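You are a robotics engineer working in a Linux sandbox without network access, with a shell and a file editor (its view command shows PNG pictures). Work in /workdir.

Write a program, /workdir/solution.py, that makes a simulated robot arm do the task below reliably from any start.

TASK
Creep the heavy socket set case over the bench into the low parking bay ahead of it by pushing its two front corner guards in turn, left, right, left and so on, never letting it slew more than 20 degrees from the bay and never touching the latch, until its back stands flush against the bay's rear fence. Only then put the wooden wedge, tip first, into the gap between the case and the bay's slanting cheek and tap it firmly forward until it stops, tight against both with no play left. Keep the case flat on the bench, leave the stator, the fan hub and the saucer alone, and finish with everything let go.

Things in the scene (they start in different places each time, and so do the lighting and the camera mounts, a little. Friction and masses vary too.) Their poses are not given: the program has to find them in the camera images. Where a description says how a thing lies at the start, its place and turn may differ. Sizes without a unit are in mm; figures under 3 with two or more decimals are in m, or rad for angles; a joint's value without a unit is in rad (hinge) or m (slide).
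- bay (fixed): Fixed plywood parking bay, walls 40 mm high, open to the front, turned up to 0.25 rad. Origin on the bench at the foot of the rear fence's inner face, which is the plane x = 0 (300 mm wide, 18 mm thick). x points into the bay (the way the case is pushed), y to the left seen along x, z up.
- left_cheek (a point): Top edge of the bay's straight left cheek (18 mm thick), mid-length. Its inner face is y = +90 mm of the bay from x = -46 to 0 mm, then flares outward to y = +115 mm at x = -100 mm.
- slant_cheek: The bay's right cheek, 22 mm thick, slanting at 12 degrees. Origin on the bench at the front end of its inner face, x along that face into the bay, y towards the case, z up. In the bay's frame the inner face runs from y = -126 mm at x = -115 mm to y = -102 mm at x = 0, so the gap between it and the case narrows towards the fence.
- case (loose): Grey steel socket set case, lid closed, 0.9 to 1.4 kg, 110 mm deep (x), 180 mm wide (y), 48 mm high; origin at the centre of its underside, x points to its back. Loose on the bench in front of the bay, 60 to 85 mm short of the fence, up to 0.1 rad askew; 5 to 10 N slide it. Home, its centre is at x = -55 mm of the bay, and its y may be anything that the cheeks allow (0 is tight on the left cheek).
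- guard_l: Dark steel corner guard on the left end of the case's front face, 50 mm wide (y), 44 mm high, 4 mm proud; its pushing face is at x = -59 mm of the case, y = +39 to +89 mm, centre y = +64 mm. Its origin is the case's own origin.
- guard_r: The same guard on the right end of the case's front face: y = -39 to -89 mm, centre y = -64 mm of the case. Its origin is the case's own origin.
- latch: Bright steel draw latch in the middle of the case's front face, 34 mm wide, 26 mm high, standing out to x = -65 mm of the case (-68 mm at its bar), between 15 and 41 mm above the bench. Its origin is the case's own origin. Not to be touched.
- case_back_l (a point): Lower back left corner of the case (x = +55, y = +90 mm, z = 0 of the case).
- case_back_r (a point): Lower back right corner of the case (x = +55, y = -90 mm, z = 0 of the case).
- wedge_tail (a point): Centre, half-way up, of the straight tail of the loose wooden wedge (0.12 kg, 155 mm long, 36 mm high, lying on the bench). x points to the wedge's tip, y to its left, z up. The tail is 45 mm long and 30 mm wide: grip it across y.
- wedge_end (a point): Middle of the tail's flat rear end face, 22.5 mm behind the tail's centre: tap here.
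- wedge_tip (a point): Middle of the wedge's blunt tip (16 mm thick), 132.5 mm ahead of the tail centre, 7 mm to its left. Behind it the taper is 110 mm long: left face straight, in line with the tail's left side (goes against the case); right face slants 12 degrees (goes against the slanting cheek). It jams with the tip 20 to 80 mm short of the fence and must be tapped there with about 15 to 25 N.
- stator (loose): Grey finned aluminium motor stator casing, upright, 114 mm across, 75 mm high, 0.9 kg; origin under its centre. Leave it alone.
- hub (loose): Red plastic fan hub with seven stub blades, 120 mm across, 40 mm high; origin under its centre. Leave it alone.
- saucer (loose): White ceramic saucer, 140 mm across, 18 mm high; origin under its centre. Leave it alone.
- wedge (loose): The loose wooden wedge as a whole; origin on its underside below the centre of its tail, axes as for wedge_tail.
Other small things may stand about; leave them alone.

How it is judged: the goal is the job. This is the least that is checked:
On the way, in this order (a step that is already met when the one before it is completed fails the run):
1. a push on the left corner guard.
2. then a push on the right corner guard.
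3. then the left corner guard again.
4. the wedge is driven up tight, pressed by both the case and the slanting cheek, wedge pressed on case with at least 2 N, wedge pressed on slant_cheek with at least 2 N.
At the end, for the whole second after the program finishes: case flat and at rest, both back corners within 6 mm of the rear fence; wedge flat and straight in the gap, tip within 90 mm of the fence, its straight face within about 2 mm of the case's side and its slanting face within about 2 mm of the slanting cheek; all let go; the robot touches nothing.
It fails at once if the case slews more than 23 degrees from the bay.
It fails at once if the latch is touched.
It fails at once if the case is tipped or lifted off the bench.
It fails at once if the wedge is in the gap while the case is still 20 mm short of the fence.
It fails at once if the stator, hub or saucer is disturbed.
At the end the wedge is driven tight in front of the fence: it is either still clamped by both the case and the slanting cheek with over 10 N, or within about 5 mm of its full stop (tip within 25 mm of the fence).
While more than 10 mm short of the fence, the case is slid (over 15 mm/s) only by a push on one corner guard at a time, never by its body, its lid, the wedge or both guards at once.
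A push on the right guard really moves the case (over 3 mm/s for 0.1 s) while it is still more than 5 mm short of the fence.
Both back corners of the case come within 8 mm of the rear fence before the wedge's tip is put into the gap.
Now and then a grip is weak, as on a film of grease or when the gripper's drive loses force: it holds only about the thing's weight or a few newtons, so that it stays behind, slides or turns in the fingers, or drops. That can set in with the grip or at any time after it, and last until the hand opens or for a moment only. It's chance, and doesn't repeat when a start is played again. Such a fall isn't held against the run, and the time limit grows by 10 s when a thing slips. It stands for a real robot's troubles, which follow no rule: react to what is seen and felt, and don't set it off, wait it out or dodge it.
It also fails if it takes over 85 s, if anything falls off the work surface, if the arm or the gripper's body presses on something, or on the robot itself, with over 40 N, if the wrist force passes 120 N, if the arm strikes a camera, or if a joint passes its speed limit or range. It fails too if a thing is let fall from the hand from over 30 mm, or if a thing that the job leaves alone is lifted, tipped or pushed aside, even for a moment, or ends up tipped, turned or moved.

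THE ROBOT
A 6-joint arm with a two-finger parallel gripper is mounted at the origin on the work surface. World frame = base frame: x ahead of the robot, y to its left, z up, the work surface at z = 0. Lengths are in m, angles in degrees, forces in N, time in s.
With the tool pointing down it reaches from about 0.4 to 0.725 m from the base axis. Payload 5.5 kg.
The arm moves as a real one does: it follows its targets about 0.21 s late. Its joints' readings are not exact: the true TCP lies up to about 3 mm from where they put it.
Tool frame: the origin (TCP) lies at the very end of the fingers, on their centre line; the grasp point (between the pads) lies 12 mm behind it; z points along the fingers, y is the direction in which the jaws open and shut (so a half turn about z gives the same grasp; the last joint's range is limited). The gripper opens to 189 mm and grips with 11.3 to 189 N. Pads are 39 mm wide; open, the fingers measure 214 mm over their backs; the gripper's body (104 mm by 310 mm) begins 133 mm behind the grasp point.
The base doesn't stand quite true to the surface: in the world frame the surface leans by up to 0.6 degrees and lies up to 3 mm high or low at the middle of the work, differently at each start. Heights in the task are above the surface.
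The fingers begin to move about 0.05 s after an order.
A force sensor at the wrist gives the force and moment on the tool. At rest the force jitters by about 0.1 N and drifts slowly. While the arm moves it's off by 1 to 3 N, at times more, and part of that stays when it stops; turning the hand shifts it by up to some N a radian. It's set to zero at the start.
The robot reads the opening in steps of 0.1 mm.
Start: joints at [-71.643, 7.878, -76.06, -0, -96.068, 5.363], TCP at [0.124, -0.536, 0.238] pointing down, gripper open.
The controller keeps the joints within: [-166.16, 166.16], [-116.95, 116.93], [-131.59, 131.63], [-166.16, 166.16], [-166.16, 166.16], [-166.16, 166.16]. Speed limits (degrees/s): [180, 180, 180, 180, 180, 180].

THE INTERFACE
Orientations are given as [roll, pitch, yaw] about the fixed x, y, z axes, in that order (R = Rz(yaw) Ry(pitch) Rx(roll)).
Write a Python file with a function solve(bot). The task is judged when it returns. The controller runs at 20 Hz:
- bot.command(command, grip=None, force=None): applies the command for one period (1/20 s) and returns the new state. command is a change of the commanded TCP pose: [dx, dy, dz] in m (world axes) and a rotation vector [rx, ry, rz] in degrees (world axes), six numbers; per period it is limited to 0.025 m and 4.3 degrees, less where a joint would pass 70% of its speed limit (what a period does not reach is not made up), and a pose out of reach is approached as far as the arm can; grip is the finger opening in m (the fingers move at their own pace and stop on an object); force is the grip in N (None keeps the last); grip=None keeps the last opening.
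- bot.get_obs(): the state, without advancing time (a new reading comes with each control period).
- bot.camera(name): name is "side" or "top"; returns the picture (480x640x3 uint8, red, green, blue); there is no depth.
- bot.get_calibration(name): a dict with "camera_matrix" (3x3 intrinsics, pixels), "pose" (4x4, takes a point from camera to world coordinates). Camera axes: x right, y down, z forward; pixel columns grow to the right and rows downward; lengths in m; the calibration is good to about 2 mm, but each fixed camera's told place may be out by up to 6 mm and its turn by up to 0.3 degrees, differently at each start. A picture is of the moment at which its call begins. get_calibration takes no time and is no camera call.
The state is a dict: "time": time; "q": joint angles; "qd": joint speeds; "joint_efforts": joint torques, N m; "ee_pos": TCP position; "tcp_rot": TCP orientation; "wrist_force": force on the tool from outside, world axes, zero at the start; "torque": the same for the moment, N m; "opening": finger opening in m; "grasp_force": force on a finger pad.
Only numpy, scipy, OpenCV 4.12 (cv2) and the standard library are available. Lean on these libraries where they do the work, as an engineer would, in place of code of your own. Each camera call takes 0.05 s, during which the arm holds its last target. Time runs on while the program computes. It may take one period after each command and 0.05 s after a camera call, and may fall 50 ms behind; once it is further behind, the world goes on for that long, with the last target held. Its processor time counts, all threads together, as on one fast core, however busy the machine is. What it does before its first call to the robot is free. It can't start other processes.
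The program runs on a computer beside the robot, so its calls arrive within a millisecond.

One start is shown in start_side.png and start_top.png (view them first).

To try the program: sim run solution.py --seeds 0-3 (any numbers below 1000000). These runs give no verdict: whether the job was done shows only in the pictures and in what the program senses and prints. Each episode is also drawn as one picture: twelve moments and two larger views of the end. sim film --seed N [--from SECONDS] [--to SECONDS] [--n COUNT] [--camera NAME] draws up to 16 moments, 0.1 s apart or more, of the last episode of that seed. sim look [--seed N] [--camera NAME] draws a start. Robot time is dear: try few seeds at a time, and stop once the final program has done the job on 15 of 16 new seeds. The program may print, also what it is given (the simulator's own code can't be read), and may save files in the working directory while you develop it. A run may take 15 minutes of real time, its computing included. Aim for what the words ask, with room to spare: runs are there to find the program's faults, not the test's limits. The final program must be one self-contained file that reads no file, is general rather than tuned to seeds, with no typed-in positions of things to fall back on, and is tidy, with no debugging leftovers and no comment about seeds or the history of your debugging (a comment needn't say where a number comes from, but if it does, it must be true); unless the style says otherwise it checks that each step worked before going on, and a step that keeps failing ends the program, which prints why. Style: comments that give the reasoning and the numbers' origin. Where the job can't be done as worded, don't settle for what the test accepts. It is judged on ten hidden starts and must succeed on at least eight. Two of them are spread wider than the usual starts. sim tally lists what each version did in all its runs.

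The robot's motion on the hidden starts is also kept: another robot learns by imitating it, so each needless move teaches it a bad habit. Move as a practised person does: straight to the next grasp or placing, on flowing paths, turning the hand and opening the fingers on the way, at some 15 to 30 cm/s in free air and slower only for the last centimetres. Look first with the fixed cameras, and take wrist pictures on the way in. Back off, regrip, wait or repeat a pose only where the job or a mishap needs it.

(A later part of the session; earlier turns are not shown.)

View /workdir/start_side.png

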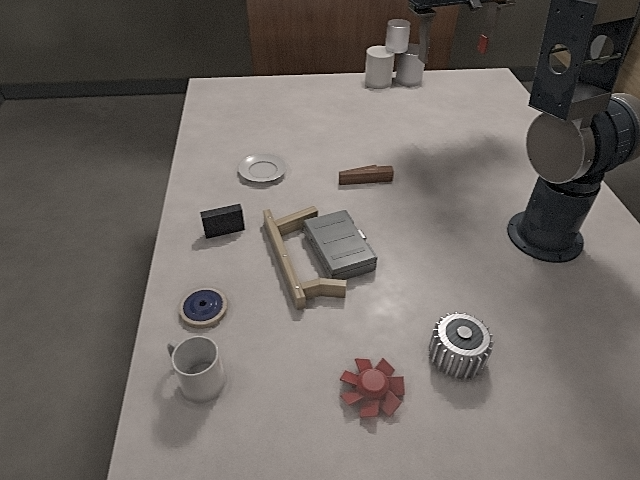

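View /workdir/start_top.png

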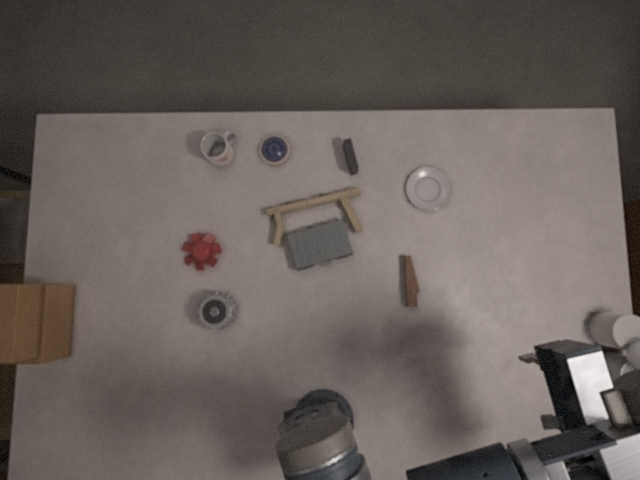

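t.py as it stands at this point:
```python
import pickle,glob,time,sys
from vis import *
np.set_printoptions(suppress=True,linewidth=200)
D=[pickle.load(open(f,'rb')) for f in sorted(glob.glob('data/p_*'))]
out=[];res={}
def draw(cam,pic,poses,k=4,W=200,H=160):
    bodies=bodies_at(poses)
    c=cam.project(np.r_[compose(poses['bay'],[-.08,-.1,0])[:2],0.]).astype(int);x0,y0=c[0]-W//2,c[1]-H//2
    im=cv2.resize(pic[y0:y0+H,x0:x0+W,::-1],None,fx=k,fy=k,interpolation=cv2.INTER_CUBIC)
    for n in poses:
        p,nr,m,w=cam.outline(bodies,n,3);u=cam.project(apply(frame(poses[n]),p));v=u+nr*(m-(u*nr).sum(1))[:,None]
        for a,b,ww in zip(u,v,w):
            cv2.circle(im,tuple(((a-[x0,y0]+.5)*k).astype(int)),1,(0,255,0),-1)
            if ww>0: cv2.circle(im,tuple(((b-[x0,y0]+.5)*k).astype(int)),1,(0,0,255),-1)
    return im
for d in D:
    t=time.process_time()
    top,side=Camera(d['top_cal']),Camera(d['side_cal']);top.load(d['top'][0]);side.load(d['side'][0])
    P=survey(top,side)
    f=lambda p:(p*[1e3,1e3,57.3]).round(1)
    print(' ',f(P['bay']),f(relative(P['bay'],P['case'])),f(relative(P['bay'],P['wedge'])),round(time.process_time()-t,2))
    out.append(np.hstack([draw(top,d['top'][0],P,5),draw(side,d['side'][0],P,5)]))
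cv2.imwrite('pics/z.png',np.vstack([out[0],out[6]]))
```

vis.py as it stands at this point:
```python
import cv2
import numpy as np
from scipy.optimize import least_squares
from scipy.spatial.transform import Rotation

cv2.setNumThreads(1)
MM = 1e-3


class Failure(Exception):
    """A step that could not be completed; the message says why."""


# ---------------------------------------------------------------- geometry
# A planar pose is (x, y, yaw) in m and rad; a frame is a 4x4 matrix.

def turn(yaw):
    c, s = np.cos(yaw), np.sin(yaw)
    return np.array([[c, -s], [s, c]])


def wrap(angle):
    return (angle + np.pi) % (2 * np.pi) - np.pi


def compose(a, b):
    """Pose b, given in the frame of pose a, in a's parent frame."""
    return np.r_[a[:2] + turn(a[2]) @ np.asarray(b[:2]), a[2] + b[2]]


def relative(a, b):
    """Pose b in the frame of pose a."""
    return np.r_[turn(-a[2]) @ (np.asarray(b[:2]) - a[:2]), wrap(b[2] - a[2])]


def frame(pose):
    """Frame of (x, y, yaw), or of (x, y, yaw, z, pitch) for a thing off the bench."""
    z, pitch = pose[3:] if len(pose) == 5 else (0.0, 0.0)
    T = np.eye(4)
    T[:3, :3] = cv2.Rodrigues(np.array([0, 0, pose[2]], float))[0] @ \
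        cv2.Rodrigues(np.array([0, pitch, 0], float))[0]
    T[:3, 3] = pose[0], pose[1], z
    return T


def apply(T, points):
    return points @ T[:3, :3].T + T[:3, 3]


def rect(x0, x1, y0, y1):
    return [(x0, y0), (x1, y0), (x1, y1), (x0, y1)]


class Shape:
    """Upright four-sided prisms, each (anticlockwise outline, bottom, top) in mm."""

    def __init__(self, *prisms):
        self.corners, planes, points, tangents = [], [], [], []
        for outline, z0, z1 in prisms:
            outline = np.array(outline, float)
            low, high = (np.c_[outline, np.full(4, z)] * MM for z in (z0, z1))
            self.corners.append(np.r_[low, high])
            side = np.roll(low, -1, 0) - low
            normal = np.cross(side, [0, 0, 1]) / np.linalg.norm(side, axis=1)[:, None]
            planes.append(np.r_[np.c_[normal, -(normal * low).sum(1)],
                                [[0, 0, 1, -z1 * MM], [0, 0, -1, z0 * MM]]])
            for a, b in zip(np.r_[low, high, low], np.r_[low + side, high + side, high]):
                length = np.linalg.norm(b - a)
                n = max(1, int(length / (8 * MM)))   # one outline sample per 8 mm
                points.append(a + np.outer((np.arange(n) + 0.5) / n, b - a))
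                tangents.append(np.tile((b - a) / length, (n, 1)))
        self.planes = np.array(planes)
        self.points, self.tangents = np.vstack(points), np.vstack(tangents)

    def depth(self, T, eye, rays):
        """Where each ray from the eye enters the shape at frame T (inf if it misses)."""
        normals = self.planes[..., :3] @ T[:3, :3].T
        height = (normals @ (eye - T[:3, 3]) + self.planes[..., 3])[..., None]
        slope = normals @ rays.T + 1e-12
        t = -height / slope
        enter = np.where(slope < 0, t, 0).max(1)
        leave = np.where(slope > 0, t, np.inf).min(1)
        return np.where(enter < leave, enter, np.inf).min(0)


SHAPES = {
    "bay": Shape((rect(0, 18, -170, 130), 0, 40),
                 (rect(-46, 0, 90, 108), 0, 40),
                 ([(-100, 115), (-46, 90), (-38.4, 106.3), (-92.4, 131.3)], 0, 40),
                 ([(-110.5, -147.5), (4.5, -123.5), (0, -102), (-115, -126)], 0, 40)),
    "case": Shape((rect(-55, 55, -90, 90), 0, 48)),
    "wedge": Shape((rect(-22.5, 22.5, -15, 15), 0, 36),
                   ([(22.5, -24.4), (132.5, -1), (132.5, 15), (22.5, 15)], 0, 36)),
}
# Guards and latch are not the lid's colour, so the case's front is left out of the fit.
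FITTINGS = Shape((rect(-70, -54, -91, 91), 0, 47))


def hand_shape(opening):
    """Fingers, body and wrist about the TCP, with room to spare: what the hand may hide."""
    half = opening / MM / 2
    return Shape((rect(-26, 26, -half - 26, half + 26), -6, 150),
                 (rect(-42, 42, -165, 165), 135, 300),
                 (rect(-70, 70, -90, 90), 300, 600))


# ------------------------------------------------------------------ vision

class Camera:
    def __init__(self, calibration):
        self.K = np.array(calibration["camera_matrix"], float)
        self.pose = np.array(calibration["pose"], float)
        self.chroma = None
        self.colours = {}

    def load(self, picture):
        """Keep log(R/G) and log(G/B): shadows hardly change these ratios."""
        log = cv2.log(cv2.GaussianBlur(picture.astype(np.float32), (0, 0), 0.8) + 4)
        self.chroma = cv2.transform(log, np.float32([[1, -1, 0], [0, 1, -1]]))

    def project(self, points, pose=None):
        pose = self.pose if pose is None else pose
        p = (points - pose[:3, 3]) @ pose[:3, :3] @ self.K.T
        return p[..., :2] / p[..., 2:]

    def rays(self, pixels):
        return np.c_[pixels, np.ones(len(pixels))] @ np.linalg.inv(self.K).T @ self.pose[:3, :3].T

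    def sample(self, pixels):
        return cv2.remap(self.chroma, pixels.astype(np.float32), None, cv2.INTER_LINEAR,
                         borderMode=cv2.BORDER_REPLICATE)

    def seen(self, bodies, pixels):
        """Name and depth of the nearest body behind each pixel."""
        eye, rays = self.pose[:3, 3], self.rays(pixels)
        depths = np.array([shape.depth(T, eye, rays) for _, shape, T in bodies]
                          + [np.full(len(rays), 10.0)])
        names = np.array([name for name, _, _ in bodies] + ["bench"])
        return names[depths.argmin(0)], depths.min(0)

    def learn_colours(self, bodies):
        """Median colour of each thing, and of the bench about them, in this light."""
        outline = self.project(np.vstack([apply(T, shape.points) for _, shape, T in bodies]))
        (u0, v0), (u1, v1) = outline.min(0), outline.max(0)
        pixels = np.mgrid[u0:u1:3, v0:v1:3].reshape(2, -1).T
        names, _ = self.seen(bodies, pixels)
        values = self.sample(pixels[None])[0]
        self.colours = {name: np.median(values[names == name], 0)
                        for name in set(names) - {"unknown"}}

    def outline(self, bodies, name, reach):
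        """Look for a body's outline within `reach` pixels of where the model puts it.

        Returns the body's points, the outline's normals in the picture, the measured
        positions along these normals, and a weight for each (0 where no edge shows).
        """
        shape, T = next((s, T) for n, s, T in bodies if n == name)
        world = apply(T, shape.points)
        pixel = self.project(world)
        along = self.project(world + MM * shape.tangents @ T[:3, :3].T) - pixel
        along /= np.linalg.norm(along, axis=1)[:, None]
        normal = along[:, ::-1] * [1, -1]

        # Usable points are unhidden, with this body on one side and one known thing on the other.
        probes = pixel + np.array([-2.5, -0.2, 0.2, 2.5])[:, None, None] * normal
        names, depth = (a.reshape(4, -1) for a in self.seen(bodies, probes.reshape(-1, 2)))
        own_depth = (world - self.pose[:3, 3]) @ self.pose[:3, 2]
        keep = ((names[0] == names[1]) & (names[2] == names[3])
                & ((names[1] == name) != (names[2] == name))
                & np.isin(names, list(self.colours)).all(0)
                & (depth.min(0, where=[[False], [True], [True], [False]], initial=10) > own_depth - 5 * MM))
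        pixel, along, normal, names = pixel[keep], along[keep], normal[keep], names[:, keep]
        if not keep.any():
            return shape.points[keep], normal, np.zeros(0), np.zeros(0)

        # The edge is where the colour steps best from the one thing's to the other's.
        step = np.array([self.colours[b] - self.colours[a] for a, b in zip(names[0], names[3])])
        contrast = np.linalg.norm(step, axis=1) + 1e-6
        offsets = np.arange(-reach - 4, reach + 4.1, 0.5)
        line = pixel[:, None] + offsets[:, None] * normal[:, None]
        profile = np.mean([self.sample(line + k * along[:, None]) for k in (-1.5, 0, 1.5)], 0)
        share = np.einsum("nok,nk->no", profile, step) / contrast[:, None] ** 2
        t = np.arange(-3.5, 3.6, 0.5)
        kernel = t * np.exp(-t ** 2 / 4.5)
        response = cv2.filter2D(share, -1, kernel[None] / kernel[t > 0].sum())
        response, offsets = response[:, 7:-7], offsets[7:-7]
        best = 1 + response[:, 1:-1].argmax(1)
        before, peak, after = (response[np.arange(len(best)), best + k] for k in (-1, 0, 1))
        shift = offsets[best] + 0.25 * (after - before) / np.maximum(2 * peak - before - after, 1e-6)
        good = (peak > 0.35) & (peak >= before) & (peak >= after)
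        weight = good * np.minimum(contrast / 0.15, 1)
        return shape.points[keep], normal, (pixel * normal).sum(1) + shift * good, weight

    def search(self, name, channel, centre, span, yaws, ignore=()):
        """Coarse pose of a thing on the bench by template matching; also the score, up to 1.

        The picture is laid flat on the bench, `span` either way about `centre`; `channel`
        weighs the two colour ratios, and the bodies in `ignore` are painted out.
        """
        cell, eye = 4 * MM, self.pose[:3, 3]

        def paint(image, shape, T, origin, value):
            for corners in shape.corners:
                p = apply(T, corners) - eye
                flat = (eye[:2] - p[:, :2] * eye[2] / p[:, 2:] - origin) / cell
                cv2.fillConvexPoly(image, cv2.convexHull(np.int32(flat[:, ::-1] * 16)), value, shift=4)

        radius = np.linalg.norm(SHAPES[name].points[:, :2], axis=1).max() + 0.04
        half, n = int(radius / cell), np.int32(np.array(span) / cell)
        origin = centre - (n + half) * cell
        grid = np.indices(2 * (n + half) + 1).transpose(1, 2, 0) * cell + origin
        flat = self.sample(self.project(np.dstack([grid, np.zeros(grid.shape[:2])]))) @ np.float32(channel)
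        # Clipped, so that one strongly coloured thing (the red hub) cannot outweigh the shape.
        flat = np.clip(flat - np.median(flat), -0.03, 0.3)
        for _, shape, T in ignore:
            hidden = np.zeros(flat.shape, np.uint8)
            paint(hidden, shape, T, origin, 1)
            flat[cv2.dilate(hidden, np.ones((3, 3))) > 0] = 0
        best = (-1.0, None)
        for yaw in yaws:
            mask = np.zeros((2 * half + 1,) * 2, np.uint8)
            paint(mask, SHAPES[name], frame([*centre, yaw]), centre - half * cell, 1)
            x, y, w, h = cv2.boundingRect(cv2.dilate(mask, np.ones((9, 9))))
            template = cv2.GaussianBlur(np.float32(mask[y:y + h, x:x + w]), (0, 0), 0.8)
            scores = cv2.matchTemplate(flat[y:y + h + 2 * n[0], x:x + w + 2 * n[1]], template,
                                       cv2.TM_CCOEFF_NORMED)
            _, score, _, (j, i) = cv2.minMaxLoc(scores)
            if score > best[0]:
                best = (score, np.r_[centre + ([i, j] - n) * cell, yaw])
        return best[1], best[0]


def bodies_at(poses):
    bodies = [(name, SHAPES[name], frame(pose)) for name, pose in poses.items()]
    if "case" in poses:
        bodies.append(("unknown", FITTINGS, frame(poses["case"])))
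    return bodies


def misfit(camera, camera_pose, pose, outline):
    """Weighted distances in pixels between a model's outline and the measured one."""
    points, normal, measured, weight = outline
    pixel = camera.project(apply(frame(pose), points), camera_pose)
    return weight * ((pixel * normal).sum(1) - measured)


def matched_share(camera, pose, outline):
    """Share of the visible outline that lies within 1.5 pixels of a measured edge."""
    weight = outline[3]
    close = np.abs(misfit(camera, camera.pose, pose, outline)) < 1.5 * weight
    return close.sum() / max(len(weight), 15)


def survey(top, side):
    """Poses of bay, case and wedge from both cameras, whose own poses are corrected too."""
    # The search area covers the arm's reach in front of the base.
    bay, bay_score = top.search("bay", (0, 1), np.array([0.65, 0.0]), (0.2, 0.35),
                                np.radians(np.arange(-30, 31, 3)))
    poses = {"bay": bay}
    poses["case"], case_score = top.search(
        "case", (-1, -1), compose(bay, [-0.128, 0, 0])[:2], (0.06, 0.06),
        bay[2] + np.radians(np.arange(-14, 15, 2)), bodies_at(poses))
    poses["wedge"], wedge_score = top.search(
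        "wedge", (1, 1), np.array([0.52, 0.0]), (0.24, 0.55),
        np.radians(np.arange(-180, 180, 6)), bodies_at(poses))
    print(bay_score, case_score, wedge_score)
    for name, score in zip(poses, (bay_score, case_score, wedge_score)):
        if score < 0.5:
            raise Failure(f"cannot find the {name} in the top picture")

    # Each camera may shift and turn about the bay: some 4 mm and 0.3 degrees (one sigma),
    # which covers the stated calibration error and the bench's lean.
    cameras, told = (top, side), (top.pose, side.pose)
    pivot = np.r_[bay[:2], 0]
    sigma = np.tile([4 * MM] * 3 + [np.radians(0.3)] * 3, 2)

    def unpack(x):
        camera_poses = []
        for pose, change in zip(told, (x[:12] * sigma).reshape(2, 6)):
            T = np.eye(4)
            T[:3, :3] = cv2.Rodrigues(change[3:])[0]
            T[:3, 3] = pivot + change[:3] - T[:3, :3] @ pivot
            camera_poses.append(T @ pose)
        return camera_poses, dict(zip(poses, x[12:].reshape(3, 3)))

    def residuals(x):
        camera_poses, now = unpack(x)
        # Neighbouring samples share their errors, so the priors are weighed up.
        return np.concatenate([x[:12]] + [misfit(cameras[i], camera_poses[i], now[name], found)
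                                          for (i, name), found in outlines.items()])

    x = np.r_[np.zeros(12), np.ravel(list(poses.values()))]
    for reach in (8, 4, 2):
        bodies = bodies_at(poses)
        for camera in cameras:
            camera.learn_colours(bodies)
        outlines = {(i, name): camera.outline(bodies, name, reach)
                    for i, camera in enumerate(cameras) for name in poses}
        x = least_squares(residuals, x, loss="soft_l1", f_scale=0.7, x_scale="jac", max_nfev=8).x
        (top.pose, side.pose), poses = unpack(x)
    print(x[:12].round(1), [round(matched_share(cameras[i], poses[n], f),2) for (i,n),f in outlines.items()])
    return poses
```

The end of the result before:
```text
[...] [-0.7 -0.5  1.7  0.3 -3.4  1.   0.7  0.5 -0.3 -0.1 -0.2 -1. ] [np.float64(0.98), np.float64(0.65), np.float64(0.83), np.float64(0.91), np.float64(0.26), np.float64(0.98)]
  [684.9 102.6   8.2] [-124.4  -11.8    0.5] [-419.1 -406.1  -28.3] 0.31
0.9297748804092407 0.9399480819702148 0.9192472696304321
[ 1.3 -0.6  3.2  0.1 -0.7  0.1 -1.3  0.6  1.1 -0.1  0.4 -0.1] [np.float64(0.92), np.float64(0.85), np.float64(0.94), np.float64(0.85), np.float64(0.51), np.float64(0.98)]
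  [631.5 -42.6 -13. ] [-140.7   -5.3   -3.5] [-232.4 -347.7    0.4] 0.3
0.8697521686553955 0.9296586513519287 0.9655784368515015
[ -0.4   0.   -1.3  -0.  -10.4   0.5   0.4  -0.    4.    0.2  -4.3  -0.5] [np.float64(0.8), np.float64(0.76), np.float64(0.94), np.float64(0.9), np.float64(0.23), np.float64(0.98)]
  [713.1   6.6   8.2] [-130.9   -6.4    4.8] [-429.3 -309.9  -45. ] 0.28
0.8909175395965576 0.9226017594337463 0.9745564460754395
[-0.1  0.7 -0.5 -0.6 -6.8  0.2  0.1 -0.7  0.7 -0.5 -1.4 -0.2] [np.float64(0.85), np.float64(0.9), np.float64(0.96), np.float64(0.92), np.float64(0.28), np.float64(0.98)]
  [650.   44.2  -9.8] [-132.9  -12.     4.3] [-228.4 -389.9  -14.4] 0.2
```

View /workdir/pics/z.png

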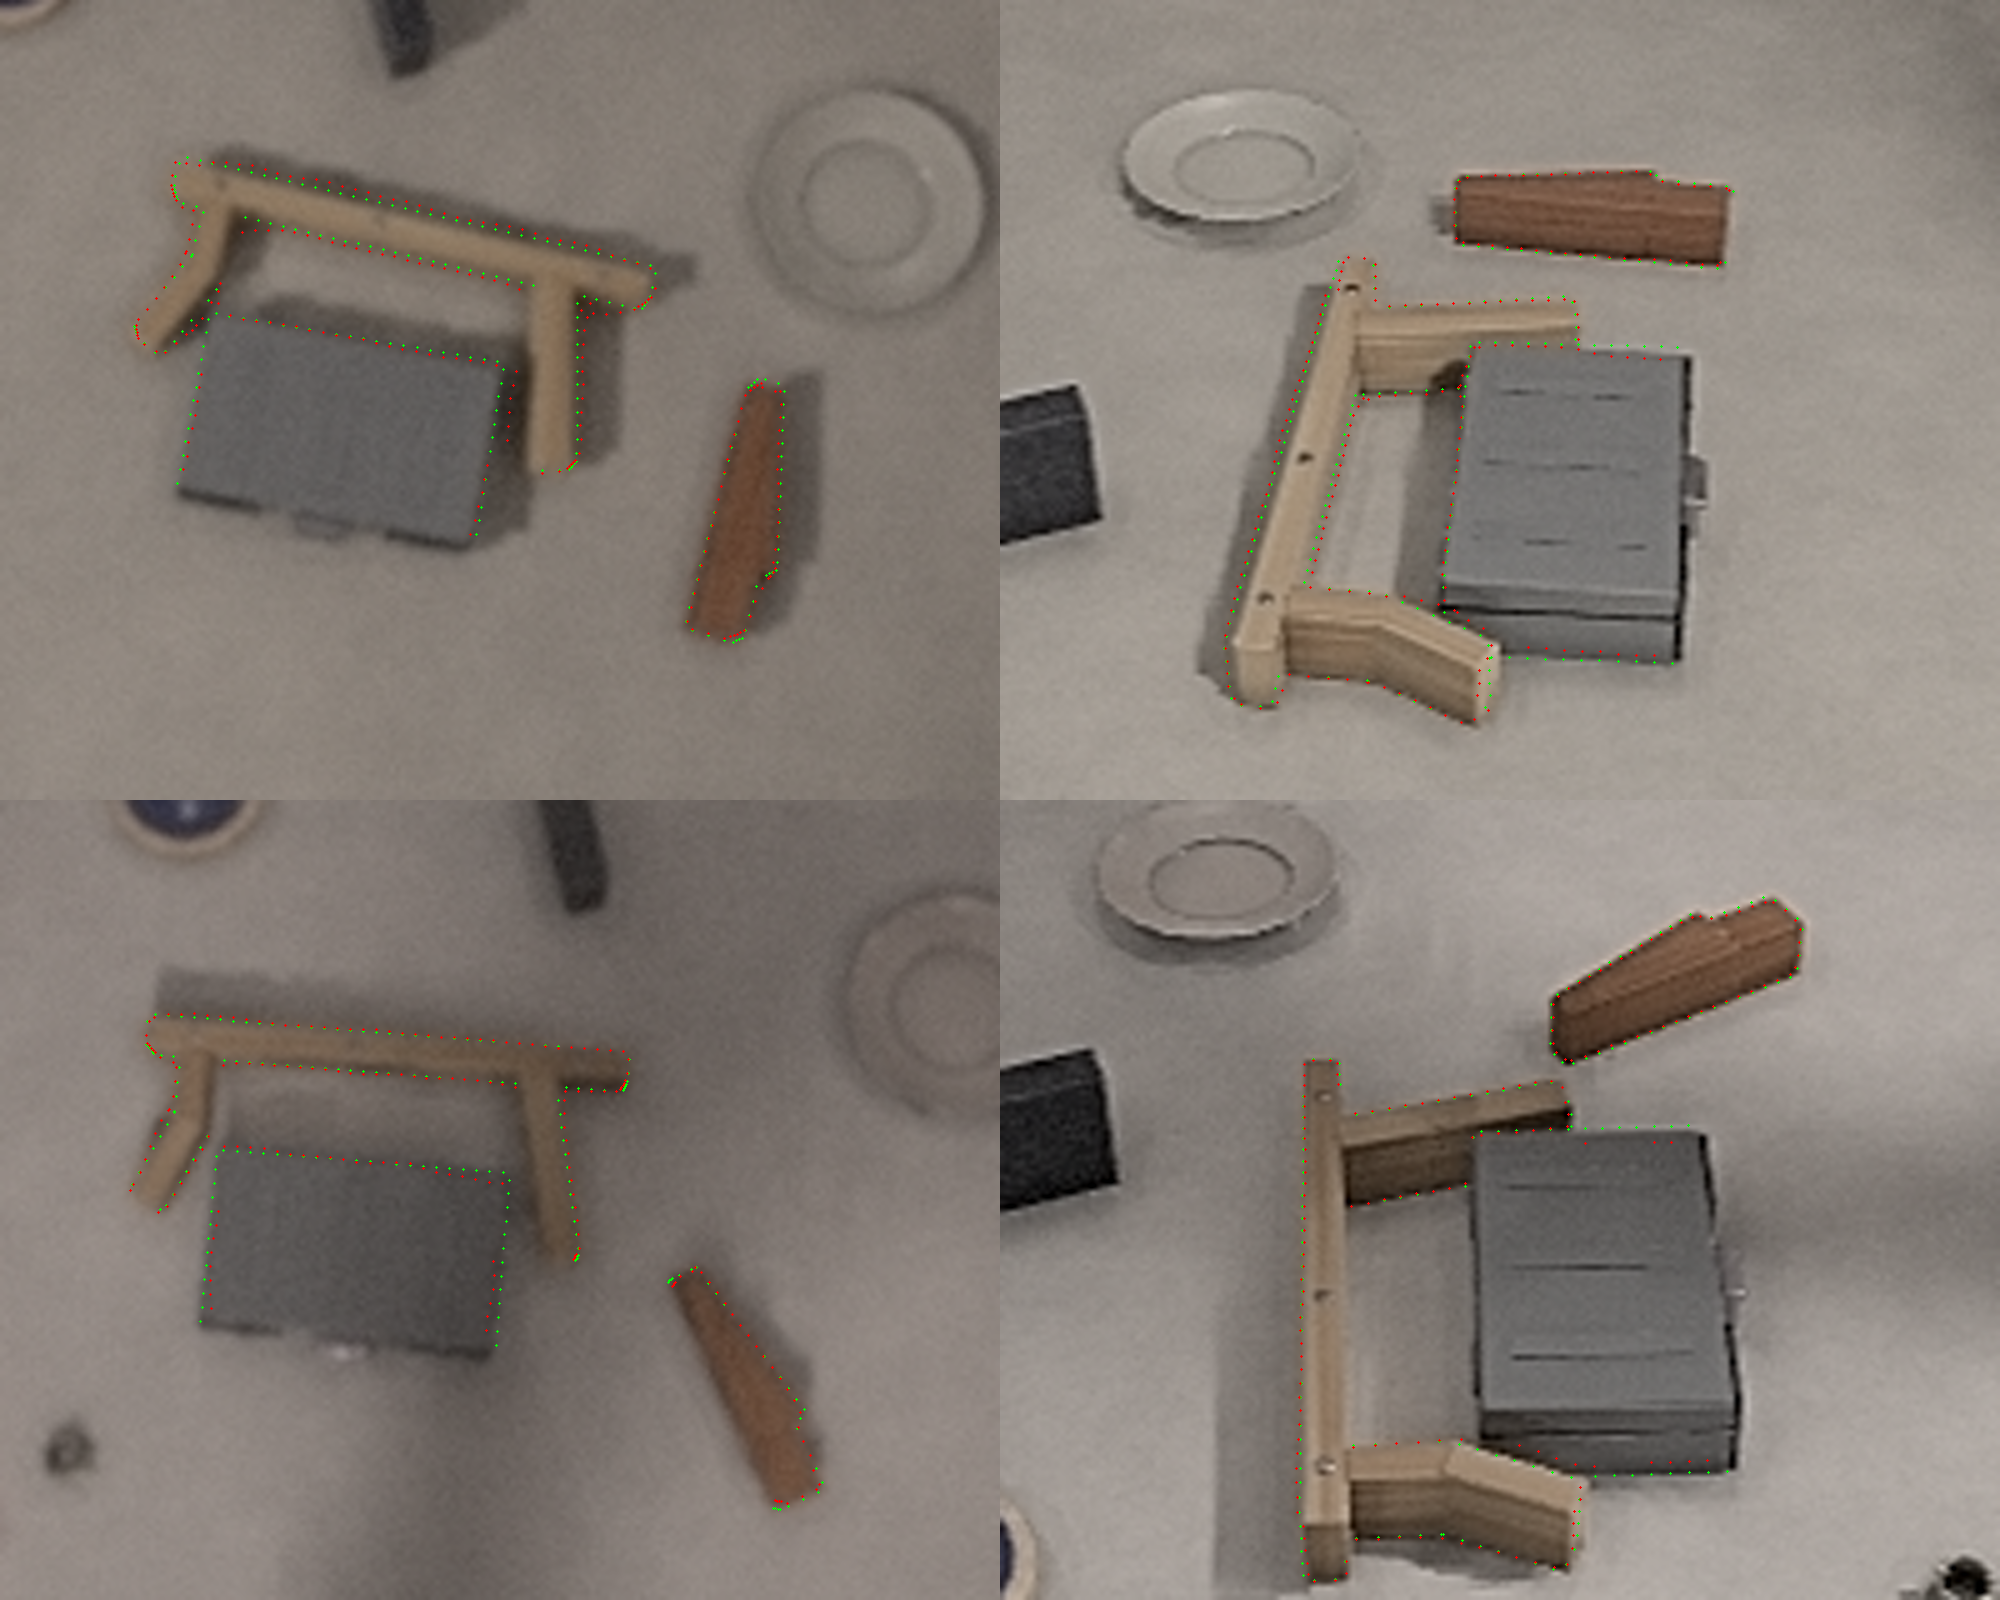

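```bash
cd /workdir; python3 - <<'E'
s=open('vis.py').read()
a=s.index('    def load(');b=s.index('    def project(')
s=s[:a]+'''    def load(self, picture):
        """Keep R-G, G-B and brightness, scaled so that the bench is (0, 0, 1).

        The bench fills most of the picture's middle. Balanced on it, a shadow has no colour.
        """
        white = np.median(picture[120:400:8, 160:520:8].reshape(-1, 3), 0)
        mix = np.array([[1, -1, 0], [0, 1, -1], [0.3, 0.59, 0.11]]) / white
        self.image = cv2.transform(picture.astype(np.float32), mix)

'''+s[b:]
s=s.replace('self.chroma','self.image')
s=s.replace("values = self.sample(pixels[None])[0]","values = self.sample(pixels[None])[0, :, :2]")
a=s.index('        share = np.einsum');b=s.index('    def search(')
s=s[:a]+'''        share = np.einsum("nok,nk->no", profile[..., :2], step) / contrast[:, None] ** 2
        colour = step_response(share, 1.5)
        # Colour says which edge is meant; brightness, which is sharper, says exactly where it is.
        sharp = np.abs(step_response(np.log(profile[..., 2] + 0.1), 0.8))
        response = (colour * (0.1 + np.minimum(sharp, 0.1) + 0.3 * sharp))[:, 7:-7]
        rows, best = np.arange(len(response)), 1 + response[:, 1:-1].argmax(1)
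        before, peak, after = (response[rows, best + k] for k in (-1, 0, 1))
        shift = offsets[best + 7] + 0.25 * (after - before) / np.maximum(2 * peak - before - after, 1e-6)
        good = (colour[rows, best + 7] > 0.25) & (peak >= before) & (peak >= after)
        weight = good * np.minimum(contrast / 0.08, 1)
        return shape.points[keep], normal, (pixel * normal).sum(1) + shift * good, weight

'''+s[b:]
s=s.replace('''class Camera:''','''def step_response(profiles, width):
    """Height of the step at each place of profiles sampled every half pixel."""
    t = np.arange(-3.5, 3.6, 0.5)
    kernel = t * np.exp(-0.5 * (t / width) ** 2)
    return cv2.filter2D(profiles.astype(float), -1, kernel[None] / kernel[t > 0].sum())


class Camera:''')
s=s.replace("np.zeros(grid.shape[:2])]))) @ np.float32(channel)","np.zeros(grid.shape[:2])])))\n        flat = flat[..., :2] @ np.float32(channel) / (flat[..., 2] + 0.1)")
s=s.replace("flat = np.clip(flat - np.median(flat), -0.03, 0.3)","flat = np.clip(cv2.GaussianBlur(flat - np.median(flat), (0, 0), 0.8), -0.03, 0.3)")
s=s.replace("        best = (-1.0, None)","        flat[::2, ::2] += 0.02   # a normalised match is undefined on a perfectly even patch\n        best = (-1.0, None)")
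s=s.replace("np.concatenate([x[:12]] +","np.concatenate([3 * x[:12]] +")
s=s.replace('loss="soft_l1", f_scale=0.7, x_scale="jac", max_nfev=8','loss=loss, x_scale="jac", max_nfev=8')
s=s.replace('''    x = np.r_[np.zeros(12), np.ravel''','''    def loss(z):
        """Soft L1 for the edges, some of which are false; plain squares for the priors."""
        t = 1 + z / 0.25
        rho = np.array([0.5 * (np.sqrt(t) - 1), t ** -0.5, -2 * t ** -1.5])
        rho[:, :12] = z[:12], np.ones(12), np.zeros(12)
        return rho

    x = np.r_[np.zeros(12), np.ravel''')
s=s.replace("[round(matched_share(cameras[i], poses[n], f),2)","[round(float(matched_share(cameras[i], poses[n], f)),2)")
open('vis.py','w').write(s)
E
cat >> t.py <<'E'
E
OMP_NUM_THREADS=1 OPENBLAS_NUM_THREADS=1 python3 t.py
```

View /workdir/pics/z.png

```text
0.8636291027069092 0.9201725125312805 0.951942503452301
[-0.8  0.  -0.4 -0.  -0.1  0.1  0.8 -0.   0.4 -0.4  0.1 -0.1] [0.95, 0.94, 0.96, 0.96, 0.81, 0.98]
  [646.6 -76.  -13.9] [-121.4   -7.5    2.7] [-165.2 -256.2   -2. ] 0.3
0.9071453213691711 0.884544849395752 0.9572405815124512
[-0.3  0.2 -0.2  0.   0.  -0.   0.3 -0.2  0.4 -0.1  0.2  0. ] [0.96, 0.94, 0.98, 0.96, 0.56, 1.0]
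  [704.5  55.8   2.2] [-141.7   -9.8   -3.8] [-209.3 -338.7   17.5] 0.22
0.9212846159934998 0.8823392391204834 0.897864043712616
[ 0.1  0.5 -0.3  0.1  0.   0.2 -0.1 -0.5  1.2 -0.8  0.2 -0.2] [0.93, 0.94, 0.96, 0.93, 0.83, 0.98]
  [603.4   9.6 -12.1] [-127.    -8.8   -3.3] [ -64.4 -387.4   -1.1] 0.18
0.9148277044296265 0.8913659453392029 0.9510180354118347
[ 0.4 -1.  -0.1 -0.  -0.   0.1 -0.4  1.  -0.4 -0.  -0.2 -0.1] [0.96, 0.72, 0.98, 0.98, 0.33, 1.0]
  [581.7 230.8  12.6] [-135.5   -8.8   -1.6] [-364.7 -450.4    1. ] 0.21
0.9399591088294983 0.9139770865440369 0.9639670252799988
[ 0.4  0.2  0.1 -0.   0.1  0.3 -0.4 -0.2  0.3  0.   0.  -0.3] [0.92, 0.96, 1.0, 0.96, 0.71, 1.0]
  [651.3 -20.2 -11.9] [-127.4  -10.5   -3.6] [-119.4 -285.6    8.6] 0.21
0.9028335809707642 0.8971664905548096 0.9710420966148376
[ 0.1 -0.2 -0.3  0.   0.1  0.2 -0.1  0.2  0.4 -0.6  0.1 -0.2] [0.83, 0.78, 0.98, 0.98, 0.73, 1.0]
  [597.9 206.   -7.9] [-135.6   -7.5    4.3] [ -77.6 -532.3    1.3] 0.28
0.9130834341049194 0.8121106624603271 0.9676392674446106
[ 0.1  0.3 -0.   0.  -0.  -0.3 -0.1 -0.3  0.2 -0.   0.1  0.3] [0.94, 0.81, 1.0, 0.98, 0.46, 1.0]
  [652.1  41.3  -3.5] [-116.4  -10.4   -2. ] [-228.8 -282.5   28.3] 0.26
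0.8926532864570618 0.8872876167297363 0.9604670405387878
[-0.1 -0.1 -0.4  0.  -0.1  0.   0.1  0.1  0.5 -0.8  0.3 -0. ] [0.85, 0.86, 0.94, 1.0, 0.77, 1.0]
  [655.1 162.   -6.1] [-140.7  -11.3   -4.7] [-166.2 -415.2   23.3] 0.27
0.9026784896850586 0.8640689849853516 0.956020176410675
[-0.4 -0.3  0.2 -0.1  0.   0.1  0.4  0.3 -0.5  0.4 -0.3 -0.1] [0.94, 0.85, 0.98, 1.0, 0.43, 0.98]
  [683.6 102.7   8.3] [-120.   -10.2   -2.5] [-416.1 -404.2  -28.6] 0.21
0.9050310850143433 0.9182267785072327 0.921192467212677
[ 1.5 -0.1  0.3 -0.1  0.   0.1 -1.5  0.1  0.2 -0.   0.  -0.1] [0.93, 0.92, 1.0, 0.91, 0.67, 0.98]
  [629.  -40.3 -13.3] [-137.3   -4.8   -5. ] [-227.5 -346.6    0.8] 0.23
0.8549640774726868 0.909903347492218 0.9664255380630493
[-0.4  0.8 -0.1 -0.1 -0.   0.2  0.4 -0.8  1.3 -0.4  0.1 -0.2] [0.9, 0.96, 1.0, 0.99, 0.33, 1.0]
  [714.   13.9   8.1] [-125.5   -6.6    4.4] [-431.1 -319.8  -43.8] 0.27
0.8634505867958069 0.8925434350967407 0.9724693894386292
[-0.2  0.5 -0.1 -0.   0.   0.1  0.2 -0.5  0.7 -0.2  0.1 -0.1] [0.92, 0.96, 0.93, 0.97, 0.56, 1.0]
  [648.3  45.8 -10.1] [-130.3  -13.1    3.4] [-222.6 -395.1  -13.4] 0.28
```

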